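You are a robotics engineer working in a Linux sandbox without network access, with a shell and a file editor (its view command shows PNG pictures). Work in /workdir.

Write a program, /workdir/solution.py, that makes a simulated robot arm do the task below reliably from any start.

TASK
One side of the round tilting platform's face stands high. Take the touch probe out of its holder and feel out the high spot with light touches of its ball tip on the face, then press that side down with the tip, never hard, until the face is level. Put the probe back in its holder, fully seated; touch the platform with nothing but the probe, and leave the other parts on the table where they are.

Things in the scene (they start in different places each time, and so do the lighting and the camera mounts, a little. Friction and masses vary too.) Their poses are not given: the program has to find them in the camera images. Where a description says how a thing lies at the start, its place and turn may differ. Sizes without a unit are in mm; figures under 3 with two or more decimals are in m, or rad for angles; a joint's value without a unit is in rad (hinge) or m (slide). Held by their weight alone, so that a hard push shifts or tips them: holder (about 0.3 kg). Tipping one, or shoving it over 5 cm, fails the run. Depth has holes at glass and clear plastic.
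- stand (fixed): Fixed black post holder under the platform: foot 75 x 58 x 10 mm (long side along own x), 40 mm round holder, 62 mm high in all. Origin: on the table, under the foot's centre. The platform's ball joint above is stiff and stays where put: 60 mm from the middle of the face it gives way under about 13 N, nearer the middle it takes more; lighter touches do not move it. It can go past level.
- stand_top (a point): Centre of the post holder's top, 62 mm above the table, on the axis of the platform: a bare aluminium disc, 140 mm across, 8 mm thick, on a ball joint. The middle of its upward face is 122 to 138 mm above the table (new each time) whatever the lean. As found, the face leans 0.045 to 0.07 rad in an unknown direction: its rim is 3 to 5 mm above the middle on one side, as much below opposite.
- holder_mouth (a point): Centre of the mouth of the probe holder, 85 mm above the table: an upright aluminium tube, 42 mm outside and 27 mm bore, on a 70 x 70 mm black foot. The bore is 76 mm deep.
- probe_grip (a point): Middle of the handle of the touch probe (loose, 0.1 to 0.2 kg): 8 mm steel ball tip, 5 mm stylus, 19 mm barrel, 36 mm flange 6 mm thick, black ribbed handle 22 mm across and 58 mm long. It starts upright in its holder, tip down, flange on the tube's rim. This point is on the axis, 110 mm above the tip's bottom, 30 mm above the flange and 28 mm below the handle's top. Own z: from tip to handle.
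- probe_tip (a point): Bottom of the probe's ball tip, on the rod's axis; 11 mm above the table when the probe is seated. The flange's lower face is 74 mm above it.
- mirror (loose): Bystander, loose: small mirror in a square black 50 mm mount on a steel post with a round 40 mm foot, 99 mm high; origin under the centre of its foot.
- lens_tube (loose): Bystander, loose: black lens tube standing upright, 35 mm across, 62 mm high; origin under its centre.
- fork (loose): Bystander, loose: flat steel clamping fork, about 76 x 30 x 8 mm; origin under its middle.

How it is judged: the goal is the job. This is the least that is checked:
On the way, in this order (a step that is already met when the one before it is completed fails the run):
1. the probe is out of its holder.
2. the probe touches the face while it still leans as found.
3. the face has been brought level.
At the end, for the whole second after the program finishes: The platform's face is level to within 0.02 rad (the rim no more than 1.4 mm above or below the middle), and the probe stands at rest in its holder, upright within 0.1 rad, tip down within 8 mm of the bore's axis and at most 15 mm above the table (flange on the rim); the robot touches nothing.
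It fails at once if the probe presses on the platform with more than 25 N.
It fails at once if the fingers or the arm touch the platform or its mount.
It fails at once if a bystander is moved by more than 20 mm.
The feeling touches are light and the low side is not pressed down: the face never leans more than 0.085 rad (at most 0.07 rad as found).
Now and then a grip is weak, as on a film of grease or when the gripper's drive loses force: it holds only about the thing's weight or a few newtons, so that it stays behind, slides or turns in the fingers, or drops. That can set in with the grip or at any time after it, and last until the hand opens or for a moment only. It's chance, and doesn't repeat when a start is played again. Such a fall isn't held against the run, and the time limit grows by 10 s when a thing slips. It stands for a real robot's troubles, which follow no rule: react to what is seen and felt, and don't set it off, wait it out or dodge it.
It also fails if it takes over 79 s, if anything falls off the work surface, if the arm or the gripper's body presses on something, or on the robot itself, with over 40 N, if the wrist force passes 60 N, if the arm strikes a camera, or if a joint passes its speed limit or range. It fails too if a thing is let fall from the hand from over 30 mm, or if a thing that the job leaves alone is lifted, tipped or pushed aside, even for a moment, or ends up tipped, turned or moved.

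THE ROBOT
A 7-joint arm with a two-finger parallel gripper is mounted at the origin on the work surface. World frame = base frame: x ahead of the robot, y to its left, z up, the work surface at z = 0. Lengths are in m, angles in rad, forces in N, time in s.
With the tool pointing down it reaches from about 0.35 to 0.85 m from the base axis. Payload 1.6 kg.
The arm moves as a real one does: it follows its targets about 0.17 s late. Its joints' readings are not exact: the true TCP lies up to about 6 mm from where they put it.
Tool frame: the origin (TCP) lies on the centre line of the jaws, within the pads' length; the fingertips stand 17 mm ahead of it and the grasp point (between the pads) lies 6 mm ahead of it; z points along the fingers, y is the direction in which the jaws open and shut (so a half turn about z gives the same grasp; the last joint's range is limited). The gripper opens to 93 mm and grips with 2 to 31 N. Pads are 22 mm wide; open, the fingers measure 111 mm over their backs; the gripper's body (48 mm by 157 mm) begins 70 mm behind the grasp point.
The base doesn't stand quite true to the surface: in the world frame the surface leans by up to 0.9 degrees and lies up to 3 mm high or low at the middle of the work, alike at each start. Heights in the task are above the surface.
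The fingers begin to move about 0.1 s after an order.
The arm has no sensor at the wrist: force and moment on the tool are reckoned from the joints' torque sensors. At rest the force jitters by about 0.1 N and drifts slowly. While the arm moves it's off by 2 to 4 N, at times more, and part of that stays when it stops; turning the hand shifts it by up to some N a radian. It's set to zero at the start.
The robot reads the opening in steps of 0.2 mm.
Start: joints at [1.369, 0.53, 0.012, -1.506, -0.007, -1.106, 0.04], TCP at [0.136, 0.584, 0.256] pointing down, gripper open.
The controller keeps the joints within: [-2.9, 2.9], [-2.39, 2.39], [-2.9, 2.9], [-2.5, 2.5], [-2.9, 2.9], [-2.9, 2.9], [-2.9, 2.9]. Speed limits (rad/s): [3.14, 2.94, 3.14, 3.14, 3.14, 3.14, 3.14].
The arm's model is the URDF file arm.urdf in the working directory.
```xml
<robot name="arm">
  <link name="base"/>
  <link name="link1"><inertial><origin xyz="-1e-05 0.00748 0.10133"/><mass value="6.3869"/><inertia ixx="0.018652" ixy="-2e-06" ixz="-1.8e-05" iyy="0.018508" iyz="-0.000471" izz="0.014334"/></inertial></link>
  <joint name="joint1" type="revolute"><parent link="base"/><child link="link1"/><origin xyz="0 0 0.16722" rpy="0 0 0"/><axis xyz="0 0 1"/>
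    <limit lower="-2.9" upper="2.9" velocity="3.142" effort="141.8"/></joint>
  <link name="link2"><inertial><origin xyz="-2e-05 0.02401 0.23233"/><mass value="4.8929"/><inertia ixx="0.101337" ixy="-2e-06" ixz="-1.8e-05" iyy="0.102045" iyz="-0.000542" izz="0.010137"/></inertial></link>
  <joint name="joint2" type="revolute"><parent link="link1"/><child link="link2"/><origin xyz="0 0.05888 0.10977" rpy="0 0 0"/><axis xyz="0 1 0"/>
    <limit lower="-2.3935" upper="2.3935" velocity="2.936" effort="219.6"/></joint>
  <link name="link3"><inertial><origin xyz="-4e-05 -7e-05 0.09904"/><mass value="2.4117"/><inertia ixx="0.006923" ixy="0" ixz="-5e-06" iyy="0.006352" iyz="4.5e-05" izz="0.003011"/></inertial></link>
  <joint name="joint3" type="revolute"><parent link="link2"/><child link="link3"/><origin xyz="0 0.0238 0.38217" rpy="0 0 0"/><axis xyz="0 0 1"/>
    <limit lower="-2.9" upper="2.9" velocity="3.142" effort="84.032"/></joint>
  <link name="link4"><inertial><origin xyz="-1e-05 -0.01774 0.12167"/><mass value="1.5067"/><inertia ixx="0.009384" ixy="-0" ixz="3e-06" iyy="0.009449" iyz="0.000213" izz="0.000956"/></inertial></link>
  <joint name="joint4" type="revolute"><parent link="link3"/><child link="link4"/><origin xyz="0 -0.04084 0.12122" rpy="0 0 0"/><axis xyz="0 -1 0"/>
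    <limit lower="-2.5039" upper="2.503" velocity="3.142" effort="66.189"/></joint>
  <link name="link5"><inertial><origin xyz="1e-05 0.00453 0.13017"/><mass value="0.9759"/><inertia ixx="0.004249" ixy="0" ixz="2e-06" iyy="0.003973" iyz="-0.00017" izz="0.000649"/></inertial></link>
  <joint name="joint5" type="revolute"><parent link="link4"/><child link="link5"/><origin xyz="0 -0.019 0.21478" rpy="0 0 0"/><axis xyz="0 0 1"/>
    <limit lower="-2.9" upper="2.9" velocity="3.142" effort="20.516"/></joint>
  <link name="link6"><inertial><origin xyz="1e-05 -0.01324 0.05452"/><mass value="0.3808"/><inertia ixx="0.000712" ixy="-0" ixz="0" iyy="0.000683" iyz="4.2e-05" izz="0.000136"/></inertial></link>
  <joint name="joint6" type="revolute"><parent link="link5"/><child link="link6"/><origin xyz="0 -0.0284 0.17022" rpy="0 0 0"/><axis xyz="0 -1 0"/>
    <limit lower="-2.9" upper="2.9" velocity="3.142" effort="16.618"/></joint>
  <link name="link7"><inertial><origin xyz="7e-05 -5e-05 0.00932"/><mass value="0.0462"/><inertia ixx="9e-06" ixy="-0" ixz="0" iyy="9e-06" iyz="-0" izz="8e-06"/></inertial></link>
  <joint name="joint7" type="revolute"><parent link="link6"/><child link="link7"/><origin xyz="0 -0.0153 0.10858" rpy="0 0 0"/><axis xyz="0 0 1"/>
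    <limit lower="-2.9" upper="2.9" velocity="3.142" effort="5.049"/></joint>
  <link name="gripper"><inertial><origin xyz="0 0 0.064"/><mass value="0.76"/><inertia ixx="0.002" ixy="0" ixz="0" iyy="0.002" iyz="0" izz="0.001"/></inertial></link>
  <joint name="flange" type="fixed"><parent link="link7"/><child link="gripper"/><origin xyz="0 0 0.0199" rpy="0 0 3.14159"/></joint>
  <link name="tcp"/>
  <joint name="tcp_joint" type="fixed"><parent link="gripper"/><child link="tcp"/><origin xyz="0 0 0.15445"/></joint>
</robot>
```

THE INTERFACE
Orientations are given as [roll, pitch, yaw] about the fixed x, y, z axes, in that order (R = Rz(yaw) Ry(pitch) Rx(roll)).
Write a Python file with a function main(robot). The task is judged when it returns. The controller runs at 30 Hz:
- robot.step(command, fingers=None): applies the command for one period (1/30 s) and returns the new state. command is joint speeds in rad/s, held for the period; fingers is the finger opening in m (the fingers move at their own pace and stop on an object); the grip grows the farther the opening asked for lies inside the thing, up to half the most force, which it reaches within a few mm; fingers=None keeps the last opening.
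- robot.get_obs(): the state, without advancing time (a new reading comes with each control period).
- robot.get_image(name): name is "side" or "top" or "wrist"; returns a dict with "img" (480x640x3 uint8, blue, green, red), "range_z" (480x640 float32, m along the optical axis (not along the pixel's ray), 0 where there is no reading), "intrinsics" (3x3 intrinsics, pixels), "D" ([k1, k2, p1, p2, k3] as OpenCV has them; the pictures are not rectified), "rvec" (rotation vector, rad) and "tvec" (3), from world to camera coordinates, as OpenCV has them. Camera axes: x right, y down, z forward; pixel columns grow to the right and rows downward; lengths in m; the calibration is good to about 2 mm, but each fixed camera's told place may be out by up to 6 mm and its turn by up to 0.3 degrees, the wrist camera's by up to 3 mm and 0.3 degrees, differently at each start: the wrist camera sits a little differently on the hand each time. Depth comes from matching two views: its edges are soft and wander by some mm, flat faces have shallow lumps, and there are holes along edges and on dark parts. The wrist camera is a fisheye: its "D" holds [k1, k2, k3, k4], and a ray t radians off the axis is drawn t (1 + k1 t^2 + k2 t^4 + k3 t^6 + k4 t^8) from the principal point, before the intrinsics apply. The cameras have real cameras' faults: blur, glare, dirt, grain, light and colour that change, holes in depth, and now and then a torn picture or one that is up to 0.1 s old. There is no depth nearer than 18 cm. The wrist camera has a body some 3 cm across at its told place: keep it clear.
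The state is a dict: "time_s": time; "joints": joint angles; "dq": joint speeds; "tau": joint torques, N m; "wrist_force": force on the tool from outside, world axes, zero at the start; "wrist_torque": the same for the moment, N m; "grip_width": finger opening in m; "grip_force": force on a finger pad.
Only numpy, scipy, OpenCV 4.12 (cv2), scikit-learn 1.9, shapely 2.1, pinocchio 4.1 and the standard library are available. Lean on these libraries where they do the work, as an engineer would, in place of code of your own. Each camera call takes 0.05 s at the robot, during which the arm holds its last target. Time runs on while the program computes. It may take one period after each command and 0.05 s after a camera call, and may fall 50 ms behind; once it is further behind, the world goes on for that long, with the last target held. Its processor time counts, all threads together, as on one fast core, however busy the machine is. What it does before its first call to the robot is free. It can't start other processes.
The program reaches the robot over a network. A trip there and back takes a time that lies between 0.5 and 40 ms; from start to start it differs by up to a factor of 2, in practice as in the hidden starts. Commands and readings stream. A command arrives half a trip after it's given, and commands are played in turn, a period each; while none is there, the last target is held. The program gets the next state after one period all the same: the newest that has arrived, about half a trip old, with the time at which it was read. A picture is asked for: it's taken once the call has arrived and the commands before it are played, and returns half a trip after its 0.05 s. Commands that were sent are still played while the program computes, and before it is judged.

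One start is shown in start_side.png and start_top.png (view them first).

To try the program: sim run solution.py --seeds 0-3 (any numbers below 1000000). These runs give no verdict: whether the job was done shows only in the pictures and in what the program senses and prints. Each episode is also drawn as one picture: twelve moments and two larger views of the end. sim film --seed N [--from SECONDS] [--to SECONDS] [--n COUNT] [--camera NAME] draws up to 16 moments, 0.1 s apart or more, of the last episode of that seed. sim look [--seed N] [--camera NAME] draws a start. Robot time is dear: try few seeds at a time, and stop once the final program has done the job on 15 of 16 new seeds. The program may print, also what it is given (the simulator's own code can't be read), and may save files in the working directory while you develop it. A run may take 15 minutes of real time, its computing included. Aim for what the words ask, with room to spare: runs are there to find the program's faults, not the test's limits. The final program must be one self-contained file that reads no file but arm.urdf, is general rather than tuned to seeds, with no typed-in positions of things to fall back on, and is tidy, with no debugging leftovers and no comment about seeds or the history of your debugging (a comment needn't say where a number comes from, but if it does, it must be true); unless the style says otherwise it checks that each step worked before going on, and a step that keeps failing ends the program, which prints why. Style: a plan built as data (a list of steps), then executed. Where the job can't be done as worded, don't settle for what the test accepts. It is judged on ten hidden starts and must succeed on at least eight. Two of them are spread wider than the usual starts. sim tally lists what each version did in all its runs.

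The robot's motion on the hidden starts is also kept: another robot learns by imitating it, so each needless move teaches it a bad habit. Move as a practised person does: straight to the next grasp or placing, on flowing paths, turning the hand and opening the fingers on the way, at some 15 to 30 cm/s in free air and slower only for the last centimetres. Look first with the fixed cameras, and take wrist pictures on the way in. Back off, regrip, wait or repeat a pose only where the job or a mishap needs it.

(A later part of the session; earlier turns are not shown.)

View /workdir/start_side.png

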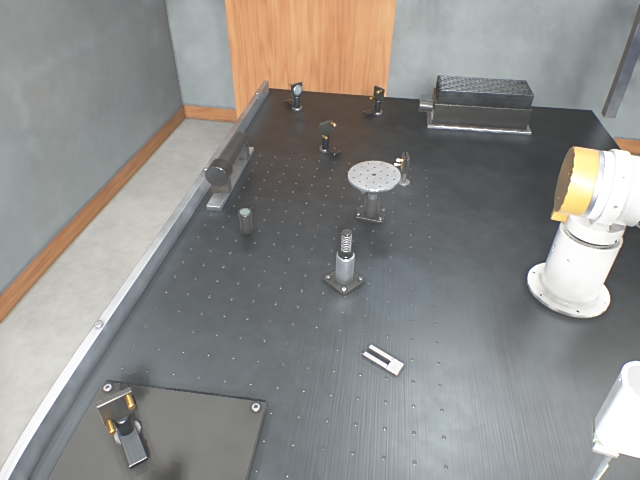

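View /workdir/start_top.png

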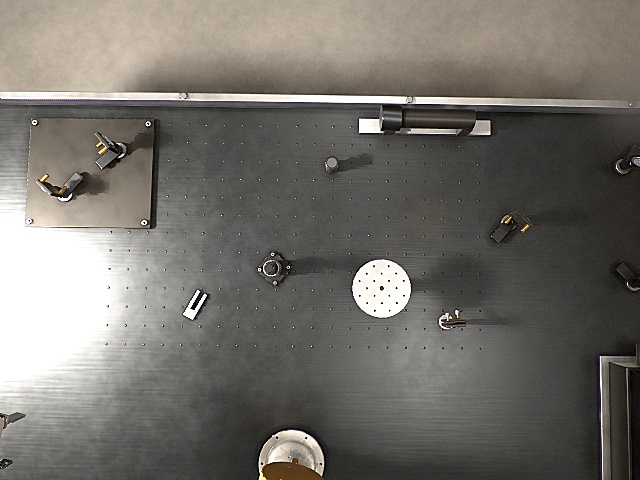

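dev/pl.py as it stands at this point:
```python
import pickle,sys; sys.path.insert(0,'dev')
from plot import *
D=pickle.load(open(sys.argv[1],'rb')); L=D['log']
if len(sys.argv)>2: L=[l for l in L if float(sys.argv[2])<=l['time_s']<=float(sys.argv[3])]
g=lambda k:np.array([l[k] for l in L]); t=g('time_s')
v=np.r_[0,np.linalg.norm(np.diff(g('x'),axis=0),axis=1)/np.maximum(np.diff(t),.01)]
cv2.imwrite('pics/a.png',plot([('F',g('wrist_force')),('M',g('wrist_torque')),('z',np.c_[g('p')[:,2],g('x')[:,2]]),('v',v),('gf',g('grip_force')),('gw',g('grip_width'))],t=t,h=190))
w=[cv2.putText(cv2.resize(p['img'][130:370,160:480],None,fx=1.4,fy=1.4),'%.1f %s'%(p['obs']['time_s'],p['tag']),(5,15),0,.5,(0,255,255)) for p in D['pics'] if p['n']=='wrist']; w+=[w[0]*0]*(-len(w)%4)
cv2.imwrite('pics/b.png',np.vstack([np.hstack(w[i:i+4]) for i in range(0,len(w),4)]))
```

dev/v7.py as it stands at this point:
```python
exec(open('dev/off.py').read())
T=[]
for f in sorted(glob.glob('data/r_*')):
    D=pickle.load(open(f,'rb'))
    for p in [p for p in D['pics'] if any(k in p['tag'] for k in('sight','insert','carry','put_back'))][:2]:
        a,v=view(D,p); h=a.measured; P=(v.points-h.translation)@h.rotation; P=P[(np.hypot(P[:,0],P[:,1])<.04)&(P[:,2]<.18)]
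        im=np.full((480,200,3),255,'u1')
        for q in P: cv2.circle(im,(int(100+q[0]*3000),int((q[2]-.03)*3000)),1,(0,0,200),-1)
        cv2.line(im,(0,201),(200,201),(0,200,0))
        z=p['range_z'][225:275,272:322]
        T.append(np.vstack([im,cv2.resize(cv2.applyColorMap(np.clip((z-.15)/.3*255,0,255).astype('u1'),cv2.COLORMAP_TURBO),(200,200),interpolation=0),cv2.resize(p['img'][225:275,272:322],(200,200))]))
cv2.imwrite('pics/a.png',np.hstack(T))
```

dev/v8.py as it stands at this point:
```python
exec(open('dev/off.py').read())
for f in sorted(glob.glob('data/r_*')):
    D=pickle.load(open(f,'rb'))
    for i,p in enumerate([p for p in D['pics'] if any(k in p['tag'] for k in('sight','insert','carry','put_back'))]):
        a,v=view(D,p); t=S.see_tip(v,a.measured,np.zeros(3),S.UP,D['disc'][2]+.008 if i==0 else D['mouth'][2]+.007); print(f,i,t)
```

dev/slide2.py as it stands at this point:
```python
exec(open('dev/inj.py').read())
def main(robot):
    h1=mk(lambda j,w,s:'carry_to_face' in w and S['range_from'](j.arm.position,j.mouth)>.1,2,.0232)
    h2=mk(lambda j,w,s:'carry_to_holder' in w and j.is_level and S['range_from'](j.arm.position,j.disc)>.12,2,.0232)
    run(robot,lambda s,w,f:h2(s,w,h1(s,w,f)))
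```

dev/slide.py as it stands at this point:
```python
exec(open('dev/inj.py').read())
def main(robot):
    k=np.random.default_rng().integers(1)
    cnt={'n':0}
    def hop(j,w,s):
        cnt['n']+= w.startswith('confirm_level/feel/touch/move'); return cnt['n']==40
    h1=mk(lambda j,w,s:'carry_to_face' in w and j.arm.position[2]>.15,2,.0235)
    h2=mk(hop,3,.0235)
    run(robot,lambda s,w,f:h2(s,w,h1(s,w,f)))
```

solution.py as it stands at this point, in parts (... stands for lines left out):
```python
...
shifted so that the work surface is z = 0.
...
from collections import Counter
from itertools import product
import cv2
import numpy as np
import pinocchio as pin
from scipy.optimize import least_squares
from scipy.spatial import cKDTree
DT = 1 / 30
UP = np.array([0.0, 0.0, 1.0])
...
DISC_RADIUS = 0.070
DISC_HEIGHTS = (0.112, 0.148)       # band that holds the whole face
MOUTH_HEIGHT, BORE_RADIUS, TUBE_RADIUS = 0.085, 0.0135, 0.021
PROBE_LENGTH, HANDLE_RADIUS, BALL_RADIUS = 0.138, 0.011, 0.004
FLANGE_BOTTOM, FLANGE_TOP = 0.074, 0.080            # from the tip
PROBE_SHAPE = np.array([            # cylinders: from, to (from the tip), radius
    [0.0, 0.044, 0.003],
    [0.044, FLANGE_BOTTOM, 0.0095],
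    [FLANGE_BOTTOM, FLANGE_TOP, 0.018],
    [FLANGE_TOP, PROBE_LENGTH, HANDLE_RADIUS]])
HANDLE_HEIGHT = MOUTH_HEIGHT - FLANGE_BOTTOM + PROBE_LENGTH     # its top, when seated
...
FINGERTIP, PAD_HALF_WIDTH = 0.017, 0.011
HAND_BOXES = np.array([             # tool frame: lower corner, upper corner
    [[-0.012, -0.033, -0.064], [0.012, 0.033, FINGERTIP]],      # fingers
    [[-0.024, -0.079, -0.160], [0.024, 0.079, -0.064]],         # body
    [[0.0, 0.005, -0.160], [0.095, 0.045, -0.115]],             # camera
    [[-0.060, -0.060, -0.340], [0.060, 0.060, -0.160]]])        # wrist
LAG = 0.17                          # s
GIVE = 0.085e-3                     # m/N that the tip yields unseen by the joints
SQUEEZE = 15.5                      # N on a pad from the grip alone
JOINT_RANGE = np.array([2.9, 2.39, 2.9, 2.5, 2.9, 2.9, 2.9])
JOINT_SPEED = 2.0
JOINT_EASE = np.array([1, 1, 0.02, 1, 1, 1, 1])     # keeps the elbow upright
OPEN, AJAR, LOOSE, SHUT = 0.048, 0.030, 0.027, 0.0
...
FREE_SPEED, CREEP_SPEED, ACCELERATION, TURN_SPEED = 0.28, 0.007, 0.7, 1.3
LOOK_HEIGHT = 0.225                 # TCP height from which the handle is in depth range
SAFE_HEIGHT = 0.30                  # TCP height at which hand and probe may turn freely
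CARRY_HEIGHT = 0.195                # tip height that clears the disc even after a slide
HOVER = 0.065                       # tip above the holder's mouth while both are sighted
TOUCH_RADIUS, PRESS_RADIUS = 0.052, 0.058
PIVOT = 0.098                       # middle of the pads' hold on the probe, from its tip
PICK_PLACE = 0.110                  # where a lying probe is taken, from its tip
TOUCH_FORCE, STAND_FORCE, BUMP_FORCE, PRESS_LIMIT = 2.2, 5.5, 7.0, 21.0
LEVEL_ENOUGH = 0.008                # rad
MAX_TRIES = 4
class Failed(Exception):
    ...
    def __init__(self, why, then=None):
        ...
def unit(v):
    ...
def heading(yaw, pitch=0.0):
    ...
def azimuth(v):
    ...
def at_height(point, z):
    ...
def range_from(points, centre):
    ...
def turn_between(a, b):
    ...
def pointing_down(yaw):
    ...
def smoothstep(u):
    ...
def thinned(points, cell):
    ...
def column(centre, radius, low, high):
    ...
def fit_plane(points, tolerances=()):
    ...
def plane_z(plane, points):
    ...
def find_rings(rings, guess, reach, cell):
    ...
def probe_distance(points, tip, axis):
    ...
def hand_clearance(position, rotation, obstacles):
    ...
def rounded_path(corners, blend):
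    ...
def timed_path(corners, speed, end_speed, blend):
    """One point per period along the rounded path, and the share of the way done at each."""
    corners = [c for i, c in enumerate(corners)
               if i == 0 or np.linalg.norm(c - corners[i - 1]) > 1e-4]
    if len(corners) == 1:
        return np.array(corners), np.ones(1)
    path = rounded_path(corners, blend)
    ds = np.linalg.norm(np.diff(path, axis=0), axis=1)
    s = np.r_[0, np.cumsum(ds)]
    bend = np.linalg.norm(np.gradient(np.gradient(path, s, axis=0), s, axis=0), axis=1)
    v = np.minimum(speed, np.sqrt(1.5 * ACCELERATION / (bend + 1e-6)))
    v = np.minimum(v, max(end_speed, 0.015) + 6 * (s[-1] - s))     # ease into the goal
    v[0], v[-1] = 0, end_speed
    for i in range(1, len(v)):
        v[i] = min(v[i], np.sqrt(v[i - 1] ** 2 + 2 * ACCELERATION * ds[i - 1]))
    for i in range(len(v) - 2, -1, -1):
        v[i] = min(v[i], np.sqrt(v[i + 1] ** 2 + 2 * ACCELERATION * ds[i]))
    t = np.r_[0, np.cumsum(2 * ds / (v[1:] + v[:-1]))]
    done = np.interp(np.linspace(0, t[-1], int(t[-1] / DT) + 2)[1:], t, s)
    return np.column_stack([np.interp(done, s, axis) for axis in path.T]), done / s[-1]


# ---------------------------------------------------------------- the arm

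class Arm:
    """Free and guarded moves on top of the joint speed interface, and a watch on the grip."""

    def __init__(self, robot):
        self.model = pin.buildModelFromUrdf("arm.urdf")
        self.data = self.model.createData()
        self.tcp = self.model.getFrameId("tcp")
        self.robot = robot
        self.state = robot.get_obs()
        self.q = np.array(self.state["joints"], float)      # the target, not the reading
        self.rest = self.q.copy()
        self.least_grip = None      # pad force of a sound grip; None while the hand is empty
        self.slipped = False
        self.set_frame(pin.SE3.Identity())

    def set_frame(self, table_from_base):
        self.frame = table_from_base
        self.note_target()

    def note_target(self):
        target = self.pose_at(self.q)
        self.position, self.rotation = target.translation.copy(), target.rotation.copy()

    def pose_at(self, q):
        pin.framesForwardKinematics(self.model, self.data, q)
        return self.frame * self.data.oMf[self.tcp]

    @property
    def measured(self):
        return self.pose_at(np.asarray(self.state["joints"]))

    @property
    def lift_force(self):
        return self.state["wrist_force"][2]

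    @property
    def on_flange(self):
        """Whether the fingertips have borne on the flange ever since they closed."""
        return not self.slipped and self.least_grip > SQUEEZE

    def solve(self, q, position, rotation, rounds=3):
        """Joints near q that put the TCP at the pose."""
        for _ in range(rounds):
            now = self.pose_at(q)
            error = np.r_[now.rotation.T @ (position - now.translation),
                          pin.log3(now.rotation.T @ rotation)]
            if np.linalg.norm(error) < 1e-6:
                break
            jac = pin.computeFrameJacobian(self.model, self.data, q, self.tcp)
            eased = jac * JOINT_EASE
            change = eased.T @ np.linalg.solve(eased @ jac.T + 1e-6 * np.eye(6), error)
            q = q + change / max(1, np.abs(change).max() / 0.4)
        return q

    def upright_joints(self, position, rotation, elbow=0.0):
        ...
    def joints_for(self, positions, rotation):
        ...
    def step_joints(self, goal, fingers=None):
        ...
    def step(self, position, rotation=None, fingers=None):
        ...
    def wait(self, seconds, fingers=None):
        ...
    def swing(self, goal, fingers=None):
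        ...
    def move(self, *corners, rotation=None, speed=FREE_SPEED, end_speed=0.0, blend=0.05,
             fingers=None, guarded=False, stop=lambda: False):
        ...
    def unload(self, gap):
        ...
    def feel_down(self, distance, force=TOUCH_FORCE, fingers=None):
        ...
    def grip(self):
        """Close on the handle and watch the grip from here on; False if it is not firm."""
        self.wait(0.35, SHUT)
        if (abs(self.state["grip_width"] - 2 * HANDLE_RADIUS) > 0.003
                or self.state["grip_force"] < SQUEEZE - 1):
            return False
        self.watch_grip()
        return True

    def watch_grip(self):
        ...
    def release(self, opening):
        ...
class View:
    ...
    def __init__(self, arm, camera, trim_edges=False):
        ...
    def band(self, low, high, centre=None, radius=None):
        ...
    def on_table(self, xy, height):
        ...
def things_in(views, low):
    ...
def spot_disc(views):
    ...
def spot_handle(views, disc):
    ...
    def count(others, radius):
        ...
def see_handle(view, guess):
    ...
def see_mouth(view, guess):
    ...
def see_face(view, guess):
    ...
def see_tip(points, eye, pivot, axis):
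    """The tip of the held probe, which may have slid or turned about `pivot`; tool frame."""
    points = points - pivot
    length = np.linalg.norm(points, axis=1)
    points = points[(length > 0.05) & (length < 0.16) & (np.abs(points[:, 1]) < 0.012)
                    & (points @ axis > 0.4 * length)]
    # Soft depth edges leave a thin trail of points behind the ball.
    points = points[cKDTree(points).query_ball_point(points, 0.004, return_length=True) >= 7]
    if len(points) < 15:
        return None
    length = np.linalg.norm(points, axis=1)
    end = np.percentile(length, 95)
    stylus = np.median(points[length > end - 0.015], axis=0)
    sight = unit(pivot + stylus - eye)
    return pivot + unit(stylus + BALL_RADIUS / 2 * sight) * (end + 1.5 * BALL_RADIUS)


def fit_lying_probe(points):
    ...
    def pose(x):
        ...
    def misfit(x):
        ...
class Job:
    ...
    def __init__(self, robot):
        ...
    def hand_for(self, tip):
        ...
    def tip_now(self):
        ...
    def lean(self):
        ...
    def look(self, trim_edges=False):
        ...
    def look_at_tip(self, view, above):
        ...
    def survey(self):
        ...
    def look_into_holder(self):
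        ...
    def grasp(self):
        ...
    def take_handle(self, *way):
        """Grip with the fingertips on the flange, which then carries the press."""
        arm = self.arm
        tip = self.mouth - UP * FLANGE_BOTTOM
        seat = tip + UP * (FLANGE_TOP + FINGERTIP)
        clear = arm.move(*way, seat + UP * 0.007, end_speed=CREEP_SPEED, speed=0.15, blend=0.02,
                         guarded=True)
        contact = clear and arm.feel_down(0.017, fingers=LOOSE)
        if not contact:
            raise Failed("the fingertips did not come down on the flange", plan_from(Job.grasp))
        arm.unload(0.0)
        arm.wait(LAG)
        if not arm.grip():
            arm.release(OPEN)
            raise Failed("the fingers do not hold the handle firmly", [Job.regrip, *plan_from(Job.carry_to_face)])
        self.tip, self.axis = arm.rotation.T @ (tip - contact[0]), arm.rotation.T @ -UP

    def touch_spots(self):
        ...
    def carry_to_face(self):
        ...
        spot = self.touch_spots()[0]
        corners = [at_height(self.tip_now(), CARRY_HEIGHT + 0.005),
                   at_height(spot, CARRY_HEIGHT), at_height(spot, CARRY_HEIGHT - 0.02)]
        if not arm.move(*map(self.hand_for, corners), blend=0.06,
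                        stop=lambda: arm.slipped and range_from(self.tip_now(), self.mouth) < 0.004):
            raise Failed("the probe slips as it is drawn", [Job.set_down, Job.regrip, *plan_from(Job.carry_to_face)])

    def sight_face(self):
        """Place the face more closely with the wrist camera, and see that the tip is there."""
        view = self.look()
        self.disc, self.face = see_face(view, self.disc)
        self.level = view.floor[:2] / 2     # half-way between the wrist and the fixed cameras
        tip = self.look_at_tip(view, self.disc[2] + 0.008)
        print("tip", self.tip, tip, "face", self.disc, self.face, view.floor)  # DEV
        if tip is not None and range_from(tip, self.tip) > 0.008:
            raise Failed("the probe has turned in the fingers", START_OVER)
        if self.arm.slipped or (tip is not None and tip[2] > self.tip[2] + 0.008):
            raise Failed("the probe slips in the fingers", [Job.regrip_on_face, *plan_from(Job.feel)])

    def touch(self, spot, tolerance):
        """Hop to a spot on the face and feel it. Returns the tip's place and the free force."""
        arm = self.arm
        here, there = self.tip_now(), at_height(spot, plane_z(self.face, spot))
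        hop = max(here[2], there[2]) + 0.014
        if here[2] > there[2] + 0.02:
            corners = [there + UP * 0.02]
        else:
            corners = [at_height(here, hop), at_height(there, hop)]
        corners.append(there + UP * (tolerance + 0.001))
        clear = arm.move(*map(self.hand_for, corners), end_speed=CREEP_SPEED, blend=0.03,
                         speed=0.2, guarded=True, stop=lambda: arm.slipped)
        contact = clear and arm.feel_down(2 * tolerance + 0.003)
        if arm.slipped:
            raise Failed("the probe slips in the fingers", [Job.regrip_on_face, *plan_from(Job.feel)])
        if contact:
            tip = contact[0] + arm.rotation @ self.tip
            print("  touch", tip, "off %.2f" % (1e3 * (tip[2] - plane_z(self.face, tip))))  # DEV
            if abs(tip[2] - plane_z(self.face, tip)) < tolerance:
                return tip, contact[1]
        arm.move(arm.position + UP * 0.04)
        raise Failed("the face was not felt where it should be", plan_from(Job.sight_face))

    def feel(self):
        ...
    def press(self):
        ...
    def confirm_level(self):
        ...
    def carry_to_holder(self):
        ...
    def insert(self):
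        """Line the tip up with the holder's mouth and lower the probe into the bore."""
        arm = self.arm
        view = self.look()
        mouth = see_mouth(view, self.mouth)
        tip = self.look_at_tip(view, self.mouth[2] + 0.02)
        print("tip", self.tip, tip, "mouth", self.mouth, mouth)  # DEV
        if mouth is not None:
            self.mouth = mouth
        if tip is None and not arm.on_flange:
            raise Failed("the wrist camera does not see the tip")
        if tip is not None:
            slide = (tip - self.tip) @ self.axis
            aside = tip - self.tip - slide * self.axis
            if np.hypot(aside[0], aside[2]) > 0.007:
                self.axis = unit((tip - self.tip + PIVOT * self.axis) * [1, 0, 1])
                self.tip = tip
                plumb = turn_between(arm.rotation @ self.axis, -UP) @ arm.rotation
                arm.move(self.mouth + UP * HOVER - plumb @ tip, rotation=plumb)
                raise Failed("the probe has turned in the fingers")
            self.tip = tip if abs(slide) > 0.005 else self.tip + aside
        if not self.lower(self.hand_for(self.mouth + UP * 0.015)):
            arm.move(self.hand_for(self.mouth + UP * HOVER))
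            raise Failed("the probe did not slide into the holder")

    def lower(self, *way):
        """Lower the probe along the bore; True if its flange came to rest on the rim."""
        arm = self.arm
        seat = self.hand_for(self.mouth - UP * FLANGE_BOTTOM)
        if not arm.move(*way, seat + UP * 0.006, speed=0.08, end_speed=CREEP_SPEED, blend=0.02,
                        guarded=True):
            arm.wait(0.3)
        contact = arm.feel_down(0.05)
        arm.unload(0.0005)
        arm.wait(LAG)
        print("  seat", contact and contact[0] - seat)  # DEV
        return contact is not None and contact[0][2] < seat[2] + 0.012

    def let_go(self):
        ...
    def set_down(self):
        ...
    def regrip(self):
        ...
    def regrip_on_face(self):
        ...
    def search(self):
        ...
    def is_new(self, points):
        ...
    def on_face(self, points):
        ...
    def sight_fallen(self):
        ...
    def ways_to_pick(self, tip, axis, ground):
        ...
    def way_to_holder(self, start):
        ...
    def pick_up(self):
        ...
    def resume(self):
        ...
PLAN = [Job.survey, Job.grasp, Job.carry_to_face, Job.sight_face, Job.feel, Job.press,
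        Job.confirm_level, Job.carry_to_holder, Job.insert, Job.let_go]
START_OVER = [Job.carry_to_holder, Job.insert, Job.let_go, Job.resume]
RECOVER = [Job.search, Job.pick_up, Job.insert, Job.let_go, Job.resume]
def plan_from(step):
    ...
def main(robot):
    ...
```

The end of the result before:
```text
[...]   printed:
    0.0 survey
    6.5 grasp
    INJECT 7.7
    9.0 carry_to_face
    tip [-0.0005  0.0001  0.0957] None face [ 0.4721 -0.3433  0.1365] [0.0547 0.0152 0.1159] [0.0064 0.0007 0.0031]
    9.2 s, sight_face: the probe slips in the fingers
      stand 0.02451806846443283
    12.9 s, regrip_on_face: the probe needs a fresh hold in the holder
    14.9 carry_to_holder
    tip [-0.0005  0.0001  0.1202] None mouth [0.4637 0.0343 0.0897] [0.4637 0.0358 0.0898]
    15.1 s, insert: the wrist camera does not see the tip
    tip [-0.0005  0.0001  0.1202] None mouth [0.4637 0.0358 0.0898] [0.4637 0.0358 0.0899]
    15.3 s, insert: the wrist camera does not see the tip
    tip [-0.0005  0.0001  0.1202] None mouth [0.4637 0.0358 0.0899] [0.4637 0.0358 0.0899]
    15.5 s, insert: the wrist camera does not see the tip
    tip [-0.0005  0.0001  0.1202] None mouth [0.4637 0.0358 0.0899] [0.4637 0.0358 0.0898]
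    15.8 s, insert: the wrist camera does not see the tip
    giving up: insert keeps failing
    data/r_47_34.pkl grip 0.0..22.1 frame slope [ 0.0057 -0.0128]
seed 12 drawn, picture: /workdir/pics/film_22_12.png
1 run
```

```bash
cd /workdir; sed -i "s/sorted(glob.glob('data\/r_\*'))/['data\/'+a+'.pkl' for a in sys.argv[1:]]/; s/\]\[:2\]:/][:3]:/; s/225:275,272:322/205:275,262:332/g" dev/v7.py; python3 dev/v7.py r_50_1 r_47_34 r_48_9; cp pics/a.png pics/c.png; python3 dev/pl.py data/r_50_1.pkl 7 30
```

View /workdir/pics/c.png

View /workdir/pics/a.png

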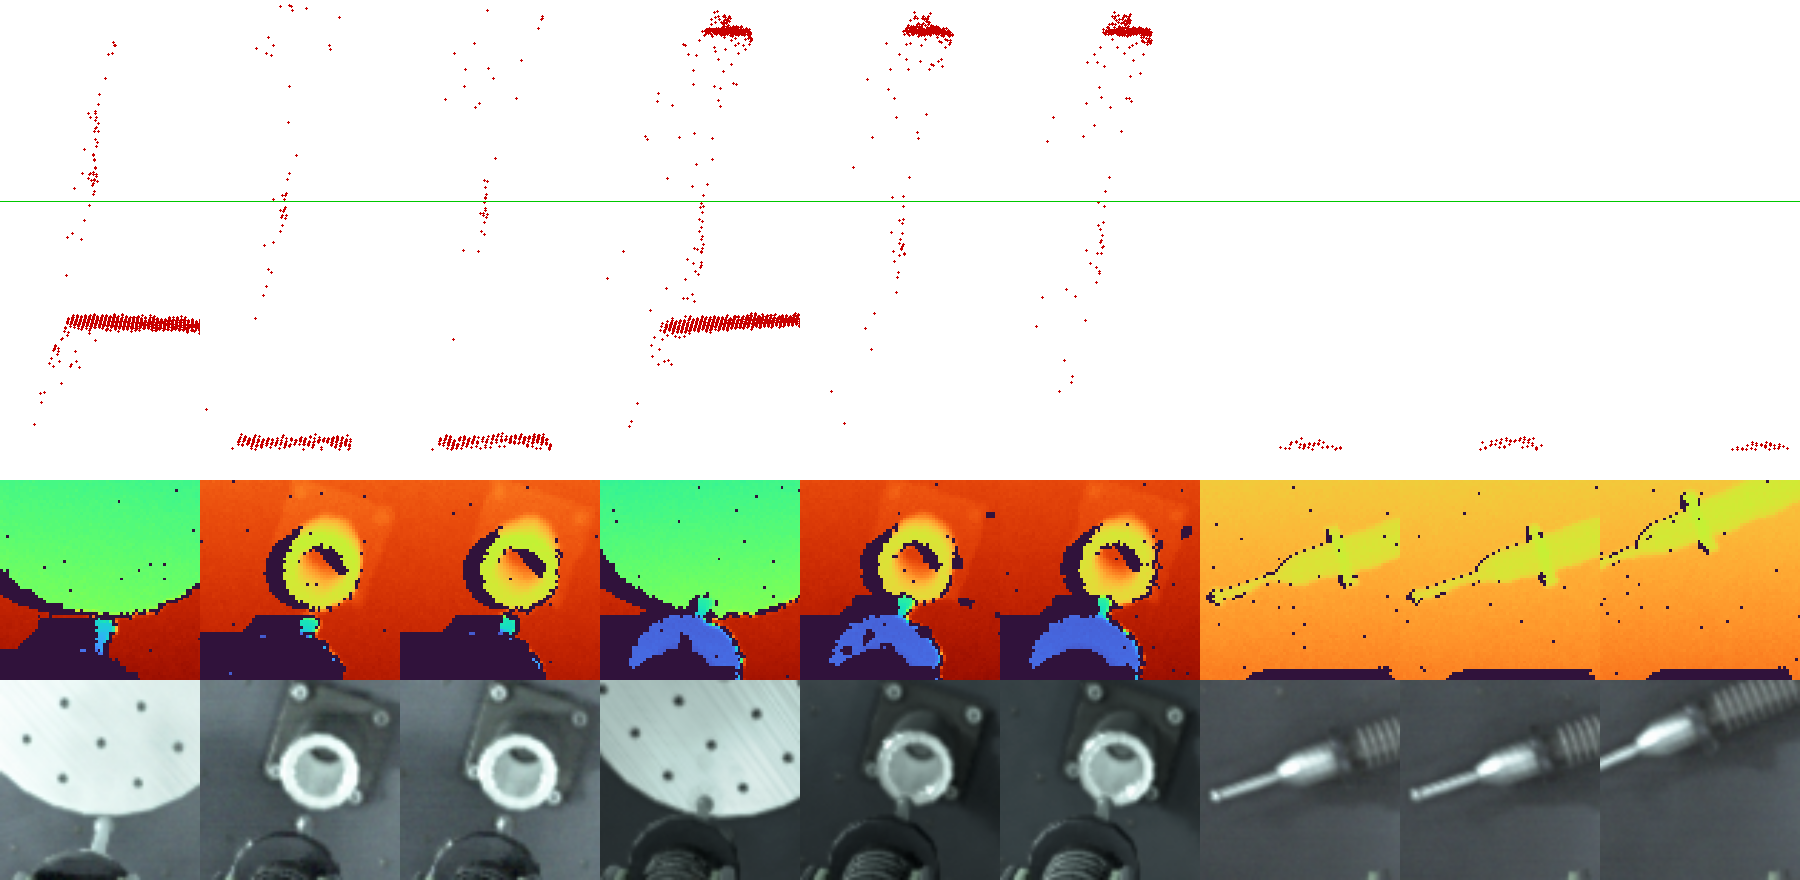

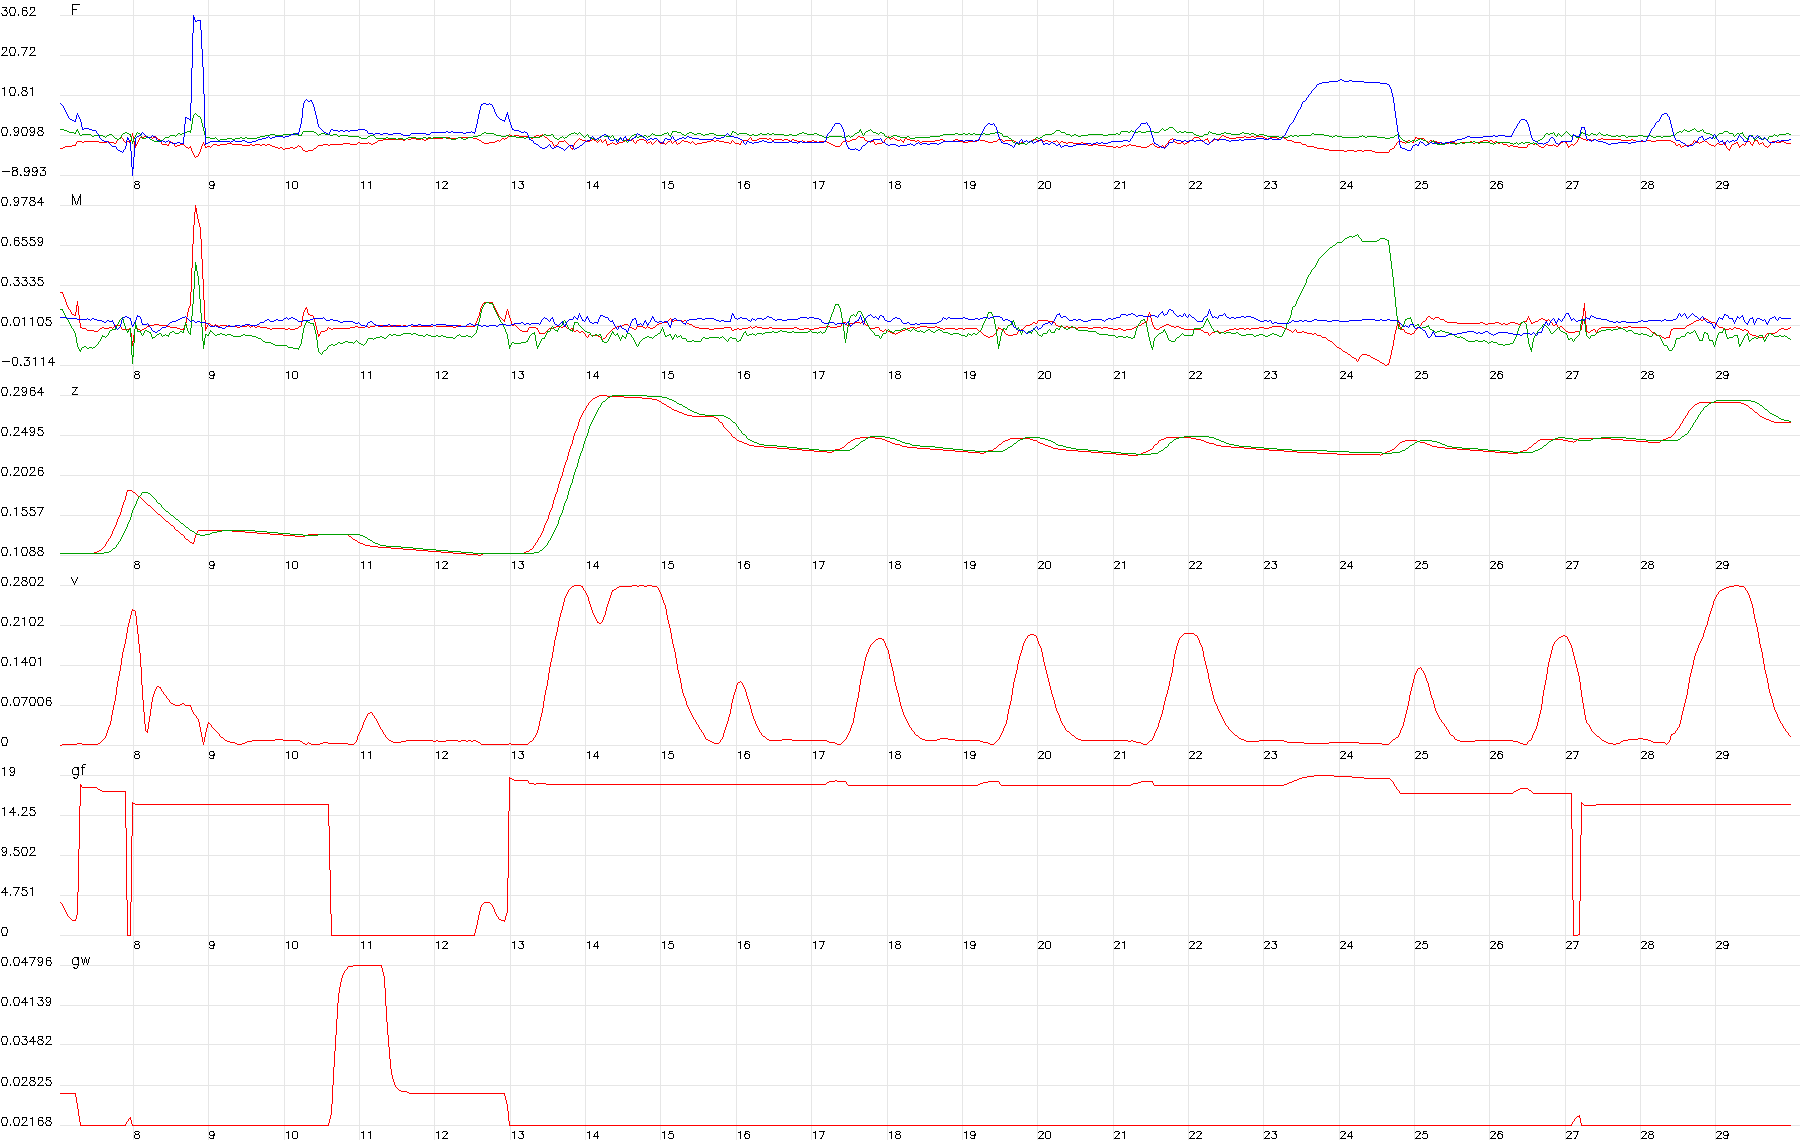

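```bash
cd /workdir; python3 - <<'E'
s=open('solution.py').read()
s=s.replace("(length > 0.05) & (length < 0.16)","(length > 0.07) & (length < 0.16)")
s=s.replace("return_length=True) >= 7]\n    if len(points) < 15:","return_length=True) >= 5]\n    if len(points) < 6:")
s=s.replace("np.percentile(length, 95)","np.percentile(length, 90)")
a=s.index("    @property\n    def on_flange"); b=s.index("    def solve(")
s=s[:a]+s[b:]
s=s.replace("if tip is None and not arm.on_flange:","if tip is None and self.axis[2] < 0.99:     # a slanted grip has no flange to steady it")
s=s.replace('''        if not arm.move(*way, seat + UP * 0.006, speed=0.08, end_speed=CREEP_SPEED, blend=0.02,
                        guarded=True):''','''        speed = 0.025 if arm.slipped else 0.08      # a probe that has slid arrives early
        if not arm.move(*way, seat + UP * 0.006, speed=speed, end_speed=CREEP_SPEED, blend=0.02,
                        guarded=True):''')
s=s.replace("contact[0][2] < seat[2] + 0.012","contact[0][2] - seat[2] < (0.05 if arm.slipped else 0.012)")
s=s.replace('''        arm.unload(0.0)
        arm.wait(LAG)
''','''        arm.unload(-0.0004)
        arm.wait(0.1)
''').replace("self.wait(0.35, SHUT)","self.wait(0.4, SHUT)")
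open('solution.py','w').write(s)
E
cat > dev/v8.py <<'E'
exec(open('dev/off.py').read())
for f in sorted(glob.glob('data/r_*')):
    D=pickle.load(open(f,'rb')); o=[]
    for i,p in enumerate([p for p in D['pics'] if any(k in p['tag'] for k in('sight_face','insert','carry','put_back'))]):
        a,v=view(D,p); j=S.Job(a.robot); j.arm=a; j.disc=D['disc']; j.tip=np.array([0,0,.097]); j.axis=S.UP
        t=j.look_at_tip(v,D['mouth'][2]+.02); o.append(None if t is None else (t*1000).round(1).tolist())
    print(f,o)
print(S.see_tip(np.zeros((0,3)),S.UP,S.UP,S.UP))
E
python3 dev/v8.py
cat > dev/slide.py <<'E'
exec(open('dev/inj.py').read())
def weak(cond,width):
    st={'on':False,'done':False}
    def hook(s,w,f):
        if not st['done'] and not st['on'] and cond(s.job,w,s): st['on']=True; print('INJECT weak',s.log[-1]['time_s'])
        if st['on'] and f>.025: st['on']=False; st['done']=True
        return width if st['on'] else f
    return hook
def nth(tag,n):
    c={'n':0}
    def cond(j,w,s): c['n']+=w.startswith(tag); return c['n']==n
    return cond
def main(robot):
    h1=weak(nth('feel/touch/move',40),.0220)
    h2=weak(nth('press',90),.0218)
    run(robot,lambda s,w,f:h2(s,w,h1(s,w,f)),truth=True)
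E
sim run dev/slide.py --seeds 13; sim run dev/slide2.py --seeds 12
```

```text
data/r_44_30.pkl []
data/r_45_30.pkl [[0.3, 1.2, 98.5], [-0.4, 1.0, 98.9], [-0.2, 1.1, 97.5], [-0.1, 1.3, 98.5], [-0.4, 0.9, 98.4]]
data/r_47_34.pkl [[-0.2, -1.1, 119.9], [0.2, -0.5, 120.7], [-0.2, -1.2, 120.4], [-0.4, -0.7, 119.7], [-0.2, -0.6, 119.3]]
data/r_48_8.pkl []
data/r_48_9.pkl [[91.0, -2.3, 63.6], [1.2, 1.3, 96.7], [1.2, 2.1, 95.1]]
data/r_50_1.pkl [[-2.6, 1.6, 96.5], [-6.3, 1.3, 108.7], [-6.0, 1.5, 108.5], [-6.2, 1.6, 109.3], [-5.9, 1.9, 110.2]]
data/r_50_4.pkl [[0.6, 0.9, 94.5], [0.3, 1.0, 92.0], [0.1, 1.1, 97.1], [0.2, 1.3, 94.0], [-0.2, 0.8, 95.1]]
data/r_55_2.pkl [[0.8, -0.5, 95.7], [0.3, -0.4, 96.3]]
data/r_55_27.pkl [[0.7, -0.1, 95.2], [0.4, 0.1, 95.9]]
data/r_58_0.pkl [[0.6, 0.2, 100.3], [-0.1, -0.1, 98.6]]
data/r_59_6.pkl []
data/r_59_7.pkl [[37.0, -2.8, 103.7], [85.3, -0.1, 61.6], [0.3, -1.4, 98.0], [0.4, -2.3, 97.5]]
None
seed 13: ran (47.08 s, 0.12 s of it while the program computed)
  peaks (forces smoothed over 0.04 s; joint_speed as a share of its limit): {'wrist_N': 14.1, 'joint_speed': 0.19}
  printed:
    0.0 survey
    6.8 grasp
    9.2 carry_to_face
    tip [-0.0005  0.0001  0.0963] [-0.0002  0.0019  0.096 ] face [ 0.5215 -0.3142  0.1368] [0.0642 0.0098 0.1064] [ 0.0102 -0.0036 -0.0046]
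    9.4 sight_face
      touch [ 0.4716 -0.301   0.1331] off -0.57
    INJECT weak 11.9417
    12.1 s, feel: the probe slips in the fingers
      stand -0.0014687461947318348
    15.8 regrip_on_face
      touch [ 0.5586 -0.2775  0.1385] off -1.03
      touch [ 0.4717 -0.3011  0.133 ] off -0.74
      touch [ 0.5354 -0.3647  0.1362] off -0.95
    felt a lean of 0.0570 rad
    [0.0558 0.0116] [0.0609 0.0098 0.1072]
    22.0 feel
      touch [ 0.5787 -0.3027  0.1394] off -0.12
    INJECT weak 24.9417
      press load 13.8 left 0.09
    25.6 press
    25.6 s, confirm_level: the probe slips in the fingers
      stand -0.00019716184380094703
    27.4 regrip_on_face
    27.6 s, feel: the probe slips in the fingers
      stand 0.00012113902263008458
    29.5 regrip_on_face
      touch [ 0.5586 -0.2776  0.1362] off 0.20
      touch [ 0.5354 -0.3647  0.1364] off 0.31
      touch [ 0.4716 -0.3011  0.1358] off 0.17
    felt a lean of 0.0016 rad
    [ 0.0007 -0.0015] [ 0.0058 -0.0033  0.1321]
    35.3 feel
    35.3 press
    35.3 confirm_level
    37.2 carry_to_holder
    tip [-0.0005  0.0001  0.0963] [0.0002 0.0017 0.095 ] mouth [0.6025 0.0012 0.0864] [0.6025 0.0012 0.0864]
      seat [0.0005 0.0001 0.0002]
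    40.8 insert
    42.3 let_go
    done: the face is level and the probe is back in its holder
    data/r_52_31.pkl grip 7.9..23.1 frame slope [ 0.0041 -0.0133]
    TRUTH lean [array([-0.0008, -0.0003]), array([-0.0001, -0.001 ])] 0.0008
seed 13 drawn, picture: /workdir/pics/film_23_13.png
1 run
seed 12: ran (53.42 s, 0.17 s of it while the program computed)
  peaks (forces smoothed over 0.04 s; joint_speed as a share of its limit): {'wrist_N': 12.62, 'joint_speed': 0.23}
  printed:
    0.0 survey
    6.5 grasp
    INJECT 7.7
    9.0 carry_to_face
    tip [-0.0005  0.0001  0.0957] [-0.0001 -0.0008  0.118 ] face [ 0.4722 -0.3428  0.1365] [0.0548 0.0153 0.1159] [0.0062 0.0007 0.0031]
    9.2 s, sight_face: the probe slips in the fingers
      stand 0.020625897550512223
    13.5 s, regrip_on_face: the probe needs a fresh hold in the holder
    15.5 carry_to_holder
    tip [-0.0005  0.0001  0.1164] [-0.0002 -0.0006  0.1174] mouth [0.4642 0.0341 0.0896] [0.4637 0.0356 0.0898]
      seat [0.0004 0.     0.001 ]
    19.0 insert
    20.4 let_go
    20.4 resume
    23.9 grasp
    26.4 carry_to_face
    tip [-0.0005  0.0002  0.0956] [ 0.0002 -0.0009  0.0948] face [ 0.4722 -0.3428  0.1365] [0.0549 0.0152 0.1157] [0.0064 0.0006 0.003 ]
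    26.6 sight_face
      touch [ 0.423  -0.3274  0.1336] off -0.44
      touch [ 0.511  -0.3081  0.1384] off -0.73
      touch [ 0.4837 -0.394   0.136 ] off -0.34
    felt a lean of 0.0505 rad
    [0.0492 0.011 ] [0.0525 0.0113 0.1151]
    32.7 feel
      touch [ 0.5292 -0.3305  0.1391] off -0.04
      press load 13.6 left 0.10
    36.1 press
      touch [ 0.511  -0.3081  0.1361] off 0.03
      touch [ 0.4836 -0.394   0.1362] off 0.16
      touch [ 0.423  -0.3274  0.1355] off -0.29
    felt a lean of 0.0051 rad
    [ 0.0042 -0.0029] [ 0.0074 -0.0026  0.1316]
    42.0 confirm_level
    INJECT 42.7
    44.1 carry_to_holder
    tip [-0.0005  0.0002  0.0956] [ 0.0002 -0.0006  0.1177] mouth [0.4637 0.0356 0.0897] [0.4637 0.0356 0.0898]
      seat [ 0.0004 -0.0001 -0.0007]
    50.4 insert
    51.8 let_go
    done: the face is level and the probe is back in its holder
    data/r_47_34.pkl grip 0.0..26.5 frame slope [ 0.0058 -0.0128]
seed 12 drawn, picture: /workdir/pics/film_24_12.png
1 run
```

```bash
cd /workdir; python3 - <<'E'
import pickle,itertools,numpy as np,glob
L=pickle.load(open('/workdir/data/r_52_31.pkl','rb'))['log']
for a,b in((6.2,7.4),(14.9,16.3),(26.5,27.9),(28.7,30)):
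  print([(round(l['grip_force'],1),round(float(l['wrist_force'][2]),1)) for l in L if a<l['time_s']<b]);print()
for f in glob.glob('data/r_*'):
  L=pickle.load(open(f,'rb'))['log']
  print(f,[(k[:8],round(float(np.median([l['grip_force'] for l in g])),1)) for k,g in itertools.groupby(L,lambda l:l['tag'].split('/')[0]) if k in('carry_to_face','feel','confirm_level','carry_to_holder')])
E
```

```text
[(0.1, 1.5), (1.9, 5.1), (3.0, 7.6), (3.4, 8.4), (3.6, 8.8), (3.6, 8.9), (3.6, 8.6), (3.6, 8.8), (3.6, 8.4), (3.4, 8.5), (3.2, 8.0), (3.1, 7.9), (20.9, 7.5), (20.8, 6.3), (20.8, 6.3), (20.8, 6.2), (20.8, 6.3), (20.8, 6.0), (20.8, 6.1), (20.8, 6.2), (20.8, 6.1), (20.8, 6.1), (20.6, 4.7), (19.5, 1.2), (18.9, -0.2), (18.9, -0.4), (18.9, -0.8), (18.9, -1.4), (18.9, -1.6), (18.9, -2.0), (18.9, -2.1), (18.9, -1.6), (18.9, -1.6), (18.9, -1.7), (18.9, -1.3), (18.9, -1.0)]

[(4.7, 9.2), (5.1, 10.1), (5.5, 10.9), (5.9, 11.2), (5.9, 11.3), (5.9, 11.5), (5.9, 11.3), (4.9, 10.5), (4.3, 7.4), (3.8, 6.5), (3.5, 6.2), (3.5, 5.9), (3.4, 5.8), (3.4, 5.5), (3.4, 5.7), (3.3, 5.7), (3.1, 6.3), (8.3, 11.1), (21.8, 10.3), (21.7, 9.9), (21.7, 9.7), (21.7, 9.7), (21.7, 9.8), (21.7, 9.9), (21.7, 9.8), (21.7, 9.7), (21.7, 9.9), (21.6, 9.3), (21.3, 7.6), (21.0, 5.5), (20.7, 3.2), (20.4, -0.0), (20.4, -1.7), (20.4, -2.6), (20.4, -2.2), (20.4, -2.3), (20.4, -1.9), (20.4, -1.5), (20.4, -1.2), (20.4, -0.9), (20.4, -1.1), (20.4, -1.6)]

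[(6.2, 7.6), (6.4, 8.2), (6.6, 8.9), (6.8, 9.6), (6.8, 9.7), (6.8, 9.7), (6.7, 9.6), (4.1, 9.0), (2.8, 6.5), (2.1, 4.6), (2.1, 4.3), (2.1, 4.2), (2.2, 4.1), (2.2, 3.8), (2.2, 3.9), (2.2, 4.2), (2.8, 5.5), (8.0, 8.7), (23.4, 8.6), (23.4, 8.3), (23.4, 8.5), (23.4, 8.2), (19.2, 8.6), (18.2, 8.6), (17.7, 8.6), (17.6, 8.6), (17.5, 8.5), (17.3, 8.1), (17.0, 7.1), (16.7, 5.1), (16.6, 3.4), (15.9, 0.9), (15.5, -0.8), (15.5, -0.7), (15.5, -0.4), (15.5, 0.1), (15.5, 0.9), (15.5, 0.8), (15.5, 0.4), (15.5, 0.7), (15.5, 0.3), (15.5, 0.2)]

[(18.4, 9.0), (18.6, 9.2), (17.9, 9.2), (17.7, 9.0), (3.4, 8.6), (2.7, 7.8), (1.8, 6.0), (1.4, 5.0), (1.2, 4.4), (1.1, 4.2), (1.1, 4.0), (1.1, 3.9), (1.1, 4.2), (2.1, 5.3), (8.5, 8.7), (21.3, 8.5), (20.3, 8.5), (20.1, 8.1), (20.0, 8.1), (19.9, 8.1), (19.9, 8.1), (19.9, 8.2), (19.9, 8.0), (19.9, 7.9), (19.8, 7.7), (19.7, 6.6), (19.4, 4.9), (19.2, 2.7), (19.0, -0.0), (19.0, -1.1), (19.0, -1.1), (19.0, -1.3), (19.0, -1.3), (19.0, -0.6), (19.0, -1.1), (19.0, -1.2), (19.0, -0.8), (19.0, -0.3), (19.0, 0.4)]

data/r_44_30.pkl [('carry_to', 11.3)]
data/r_50_4.pkl [('carry_to', 17.8), ('carry_to', 17.8)]
data/r_55_2.pkl [('carry_to', 17.6), ('feel', 17.5), ('confirm_', 17.5), ('carry_to', 17.5)]
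data/r_59_7.pkl [('carry_to', 17.2), ('carry_to', 15.9), ('feel', 16.1), ('confirm_', 16.5), ('carry_to', 16.5)]
data/r_47_34.pkl [('carry_to', 23.6), ('carry_to', 15.5), ('carry_to', 23.7), ('feel', 23.7), ('confirm_', 23.7), ('carry_to', 15.5)]
data/r_52_31.pkl [('carry_to', 18.9), ('feel', 18.9), ('feel', 20.4), ('confirm_', 10.8), ('feel', 16.7), ('feel', 19.0), ('carry_to', 19.0)]
data/r_48_8.pkl [('carry_to', 18.3)]
data/r_45_30.pkl [('carry_to', 17.9), ('feel', 17.9), ('confirm_', 18.0), ('carry_to', 18.0)]
data/r_50_1.pkl [('carry_to', 17.0), ('carry_to', 17.9), ('feel', 17.8), ('confirm_', 16.8), ('carry_to', 15.5)]
data/r_58_0.pkl [('carry_to', 17.0), ('feel', 17.0), ('confirm_', 17.0)]
data/r_48_9.pkl [('carry_to', 18.4), ('carry_to', 16.4), ('feel', 16.5), ('confirm_', 16.6), ('carry_to', 16.6)]
data/r_59_6.pkl [('carry_to', 17.3)]
data/r_55_27.pkl [('carry_to', 18.7), ('feel', 18.8), ('confirm_', 18.9), ('carry_to', 18.9)]
```

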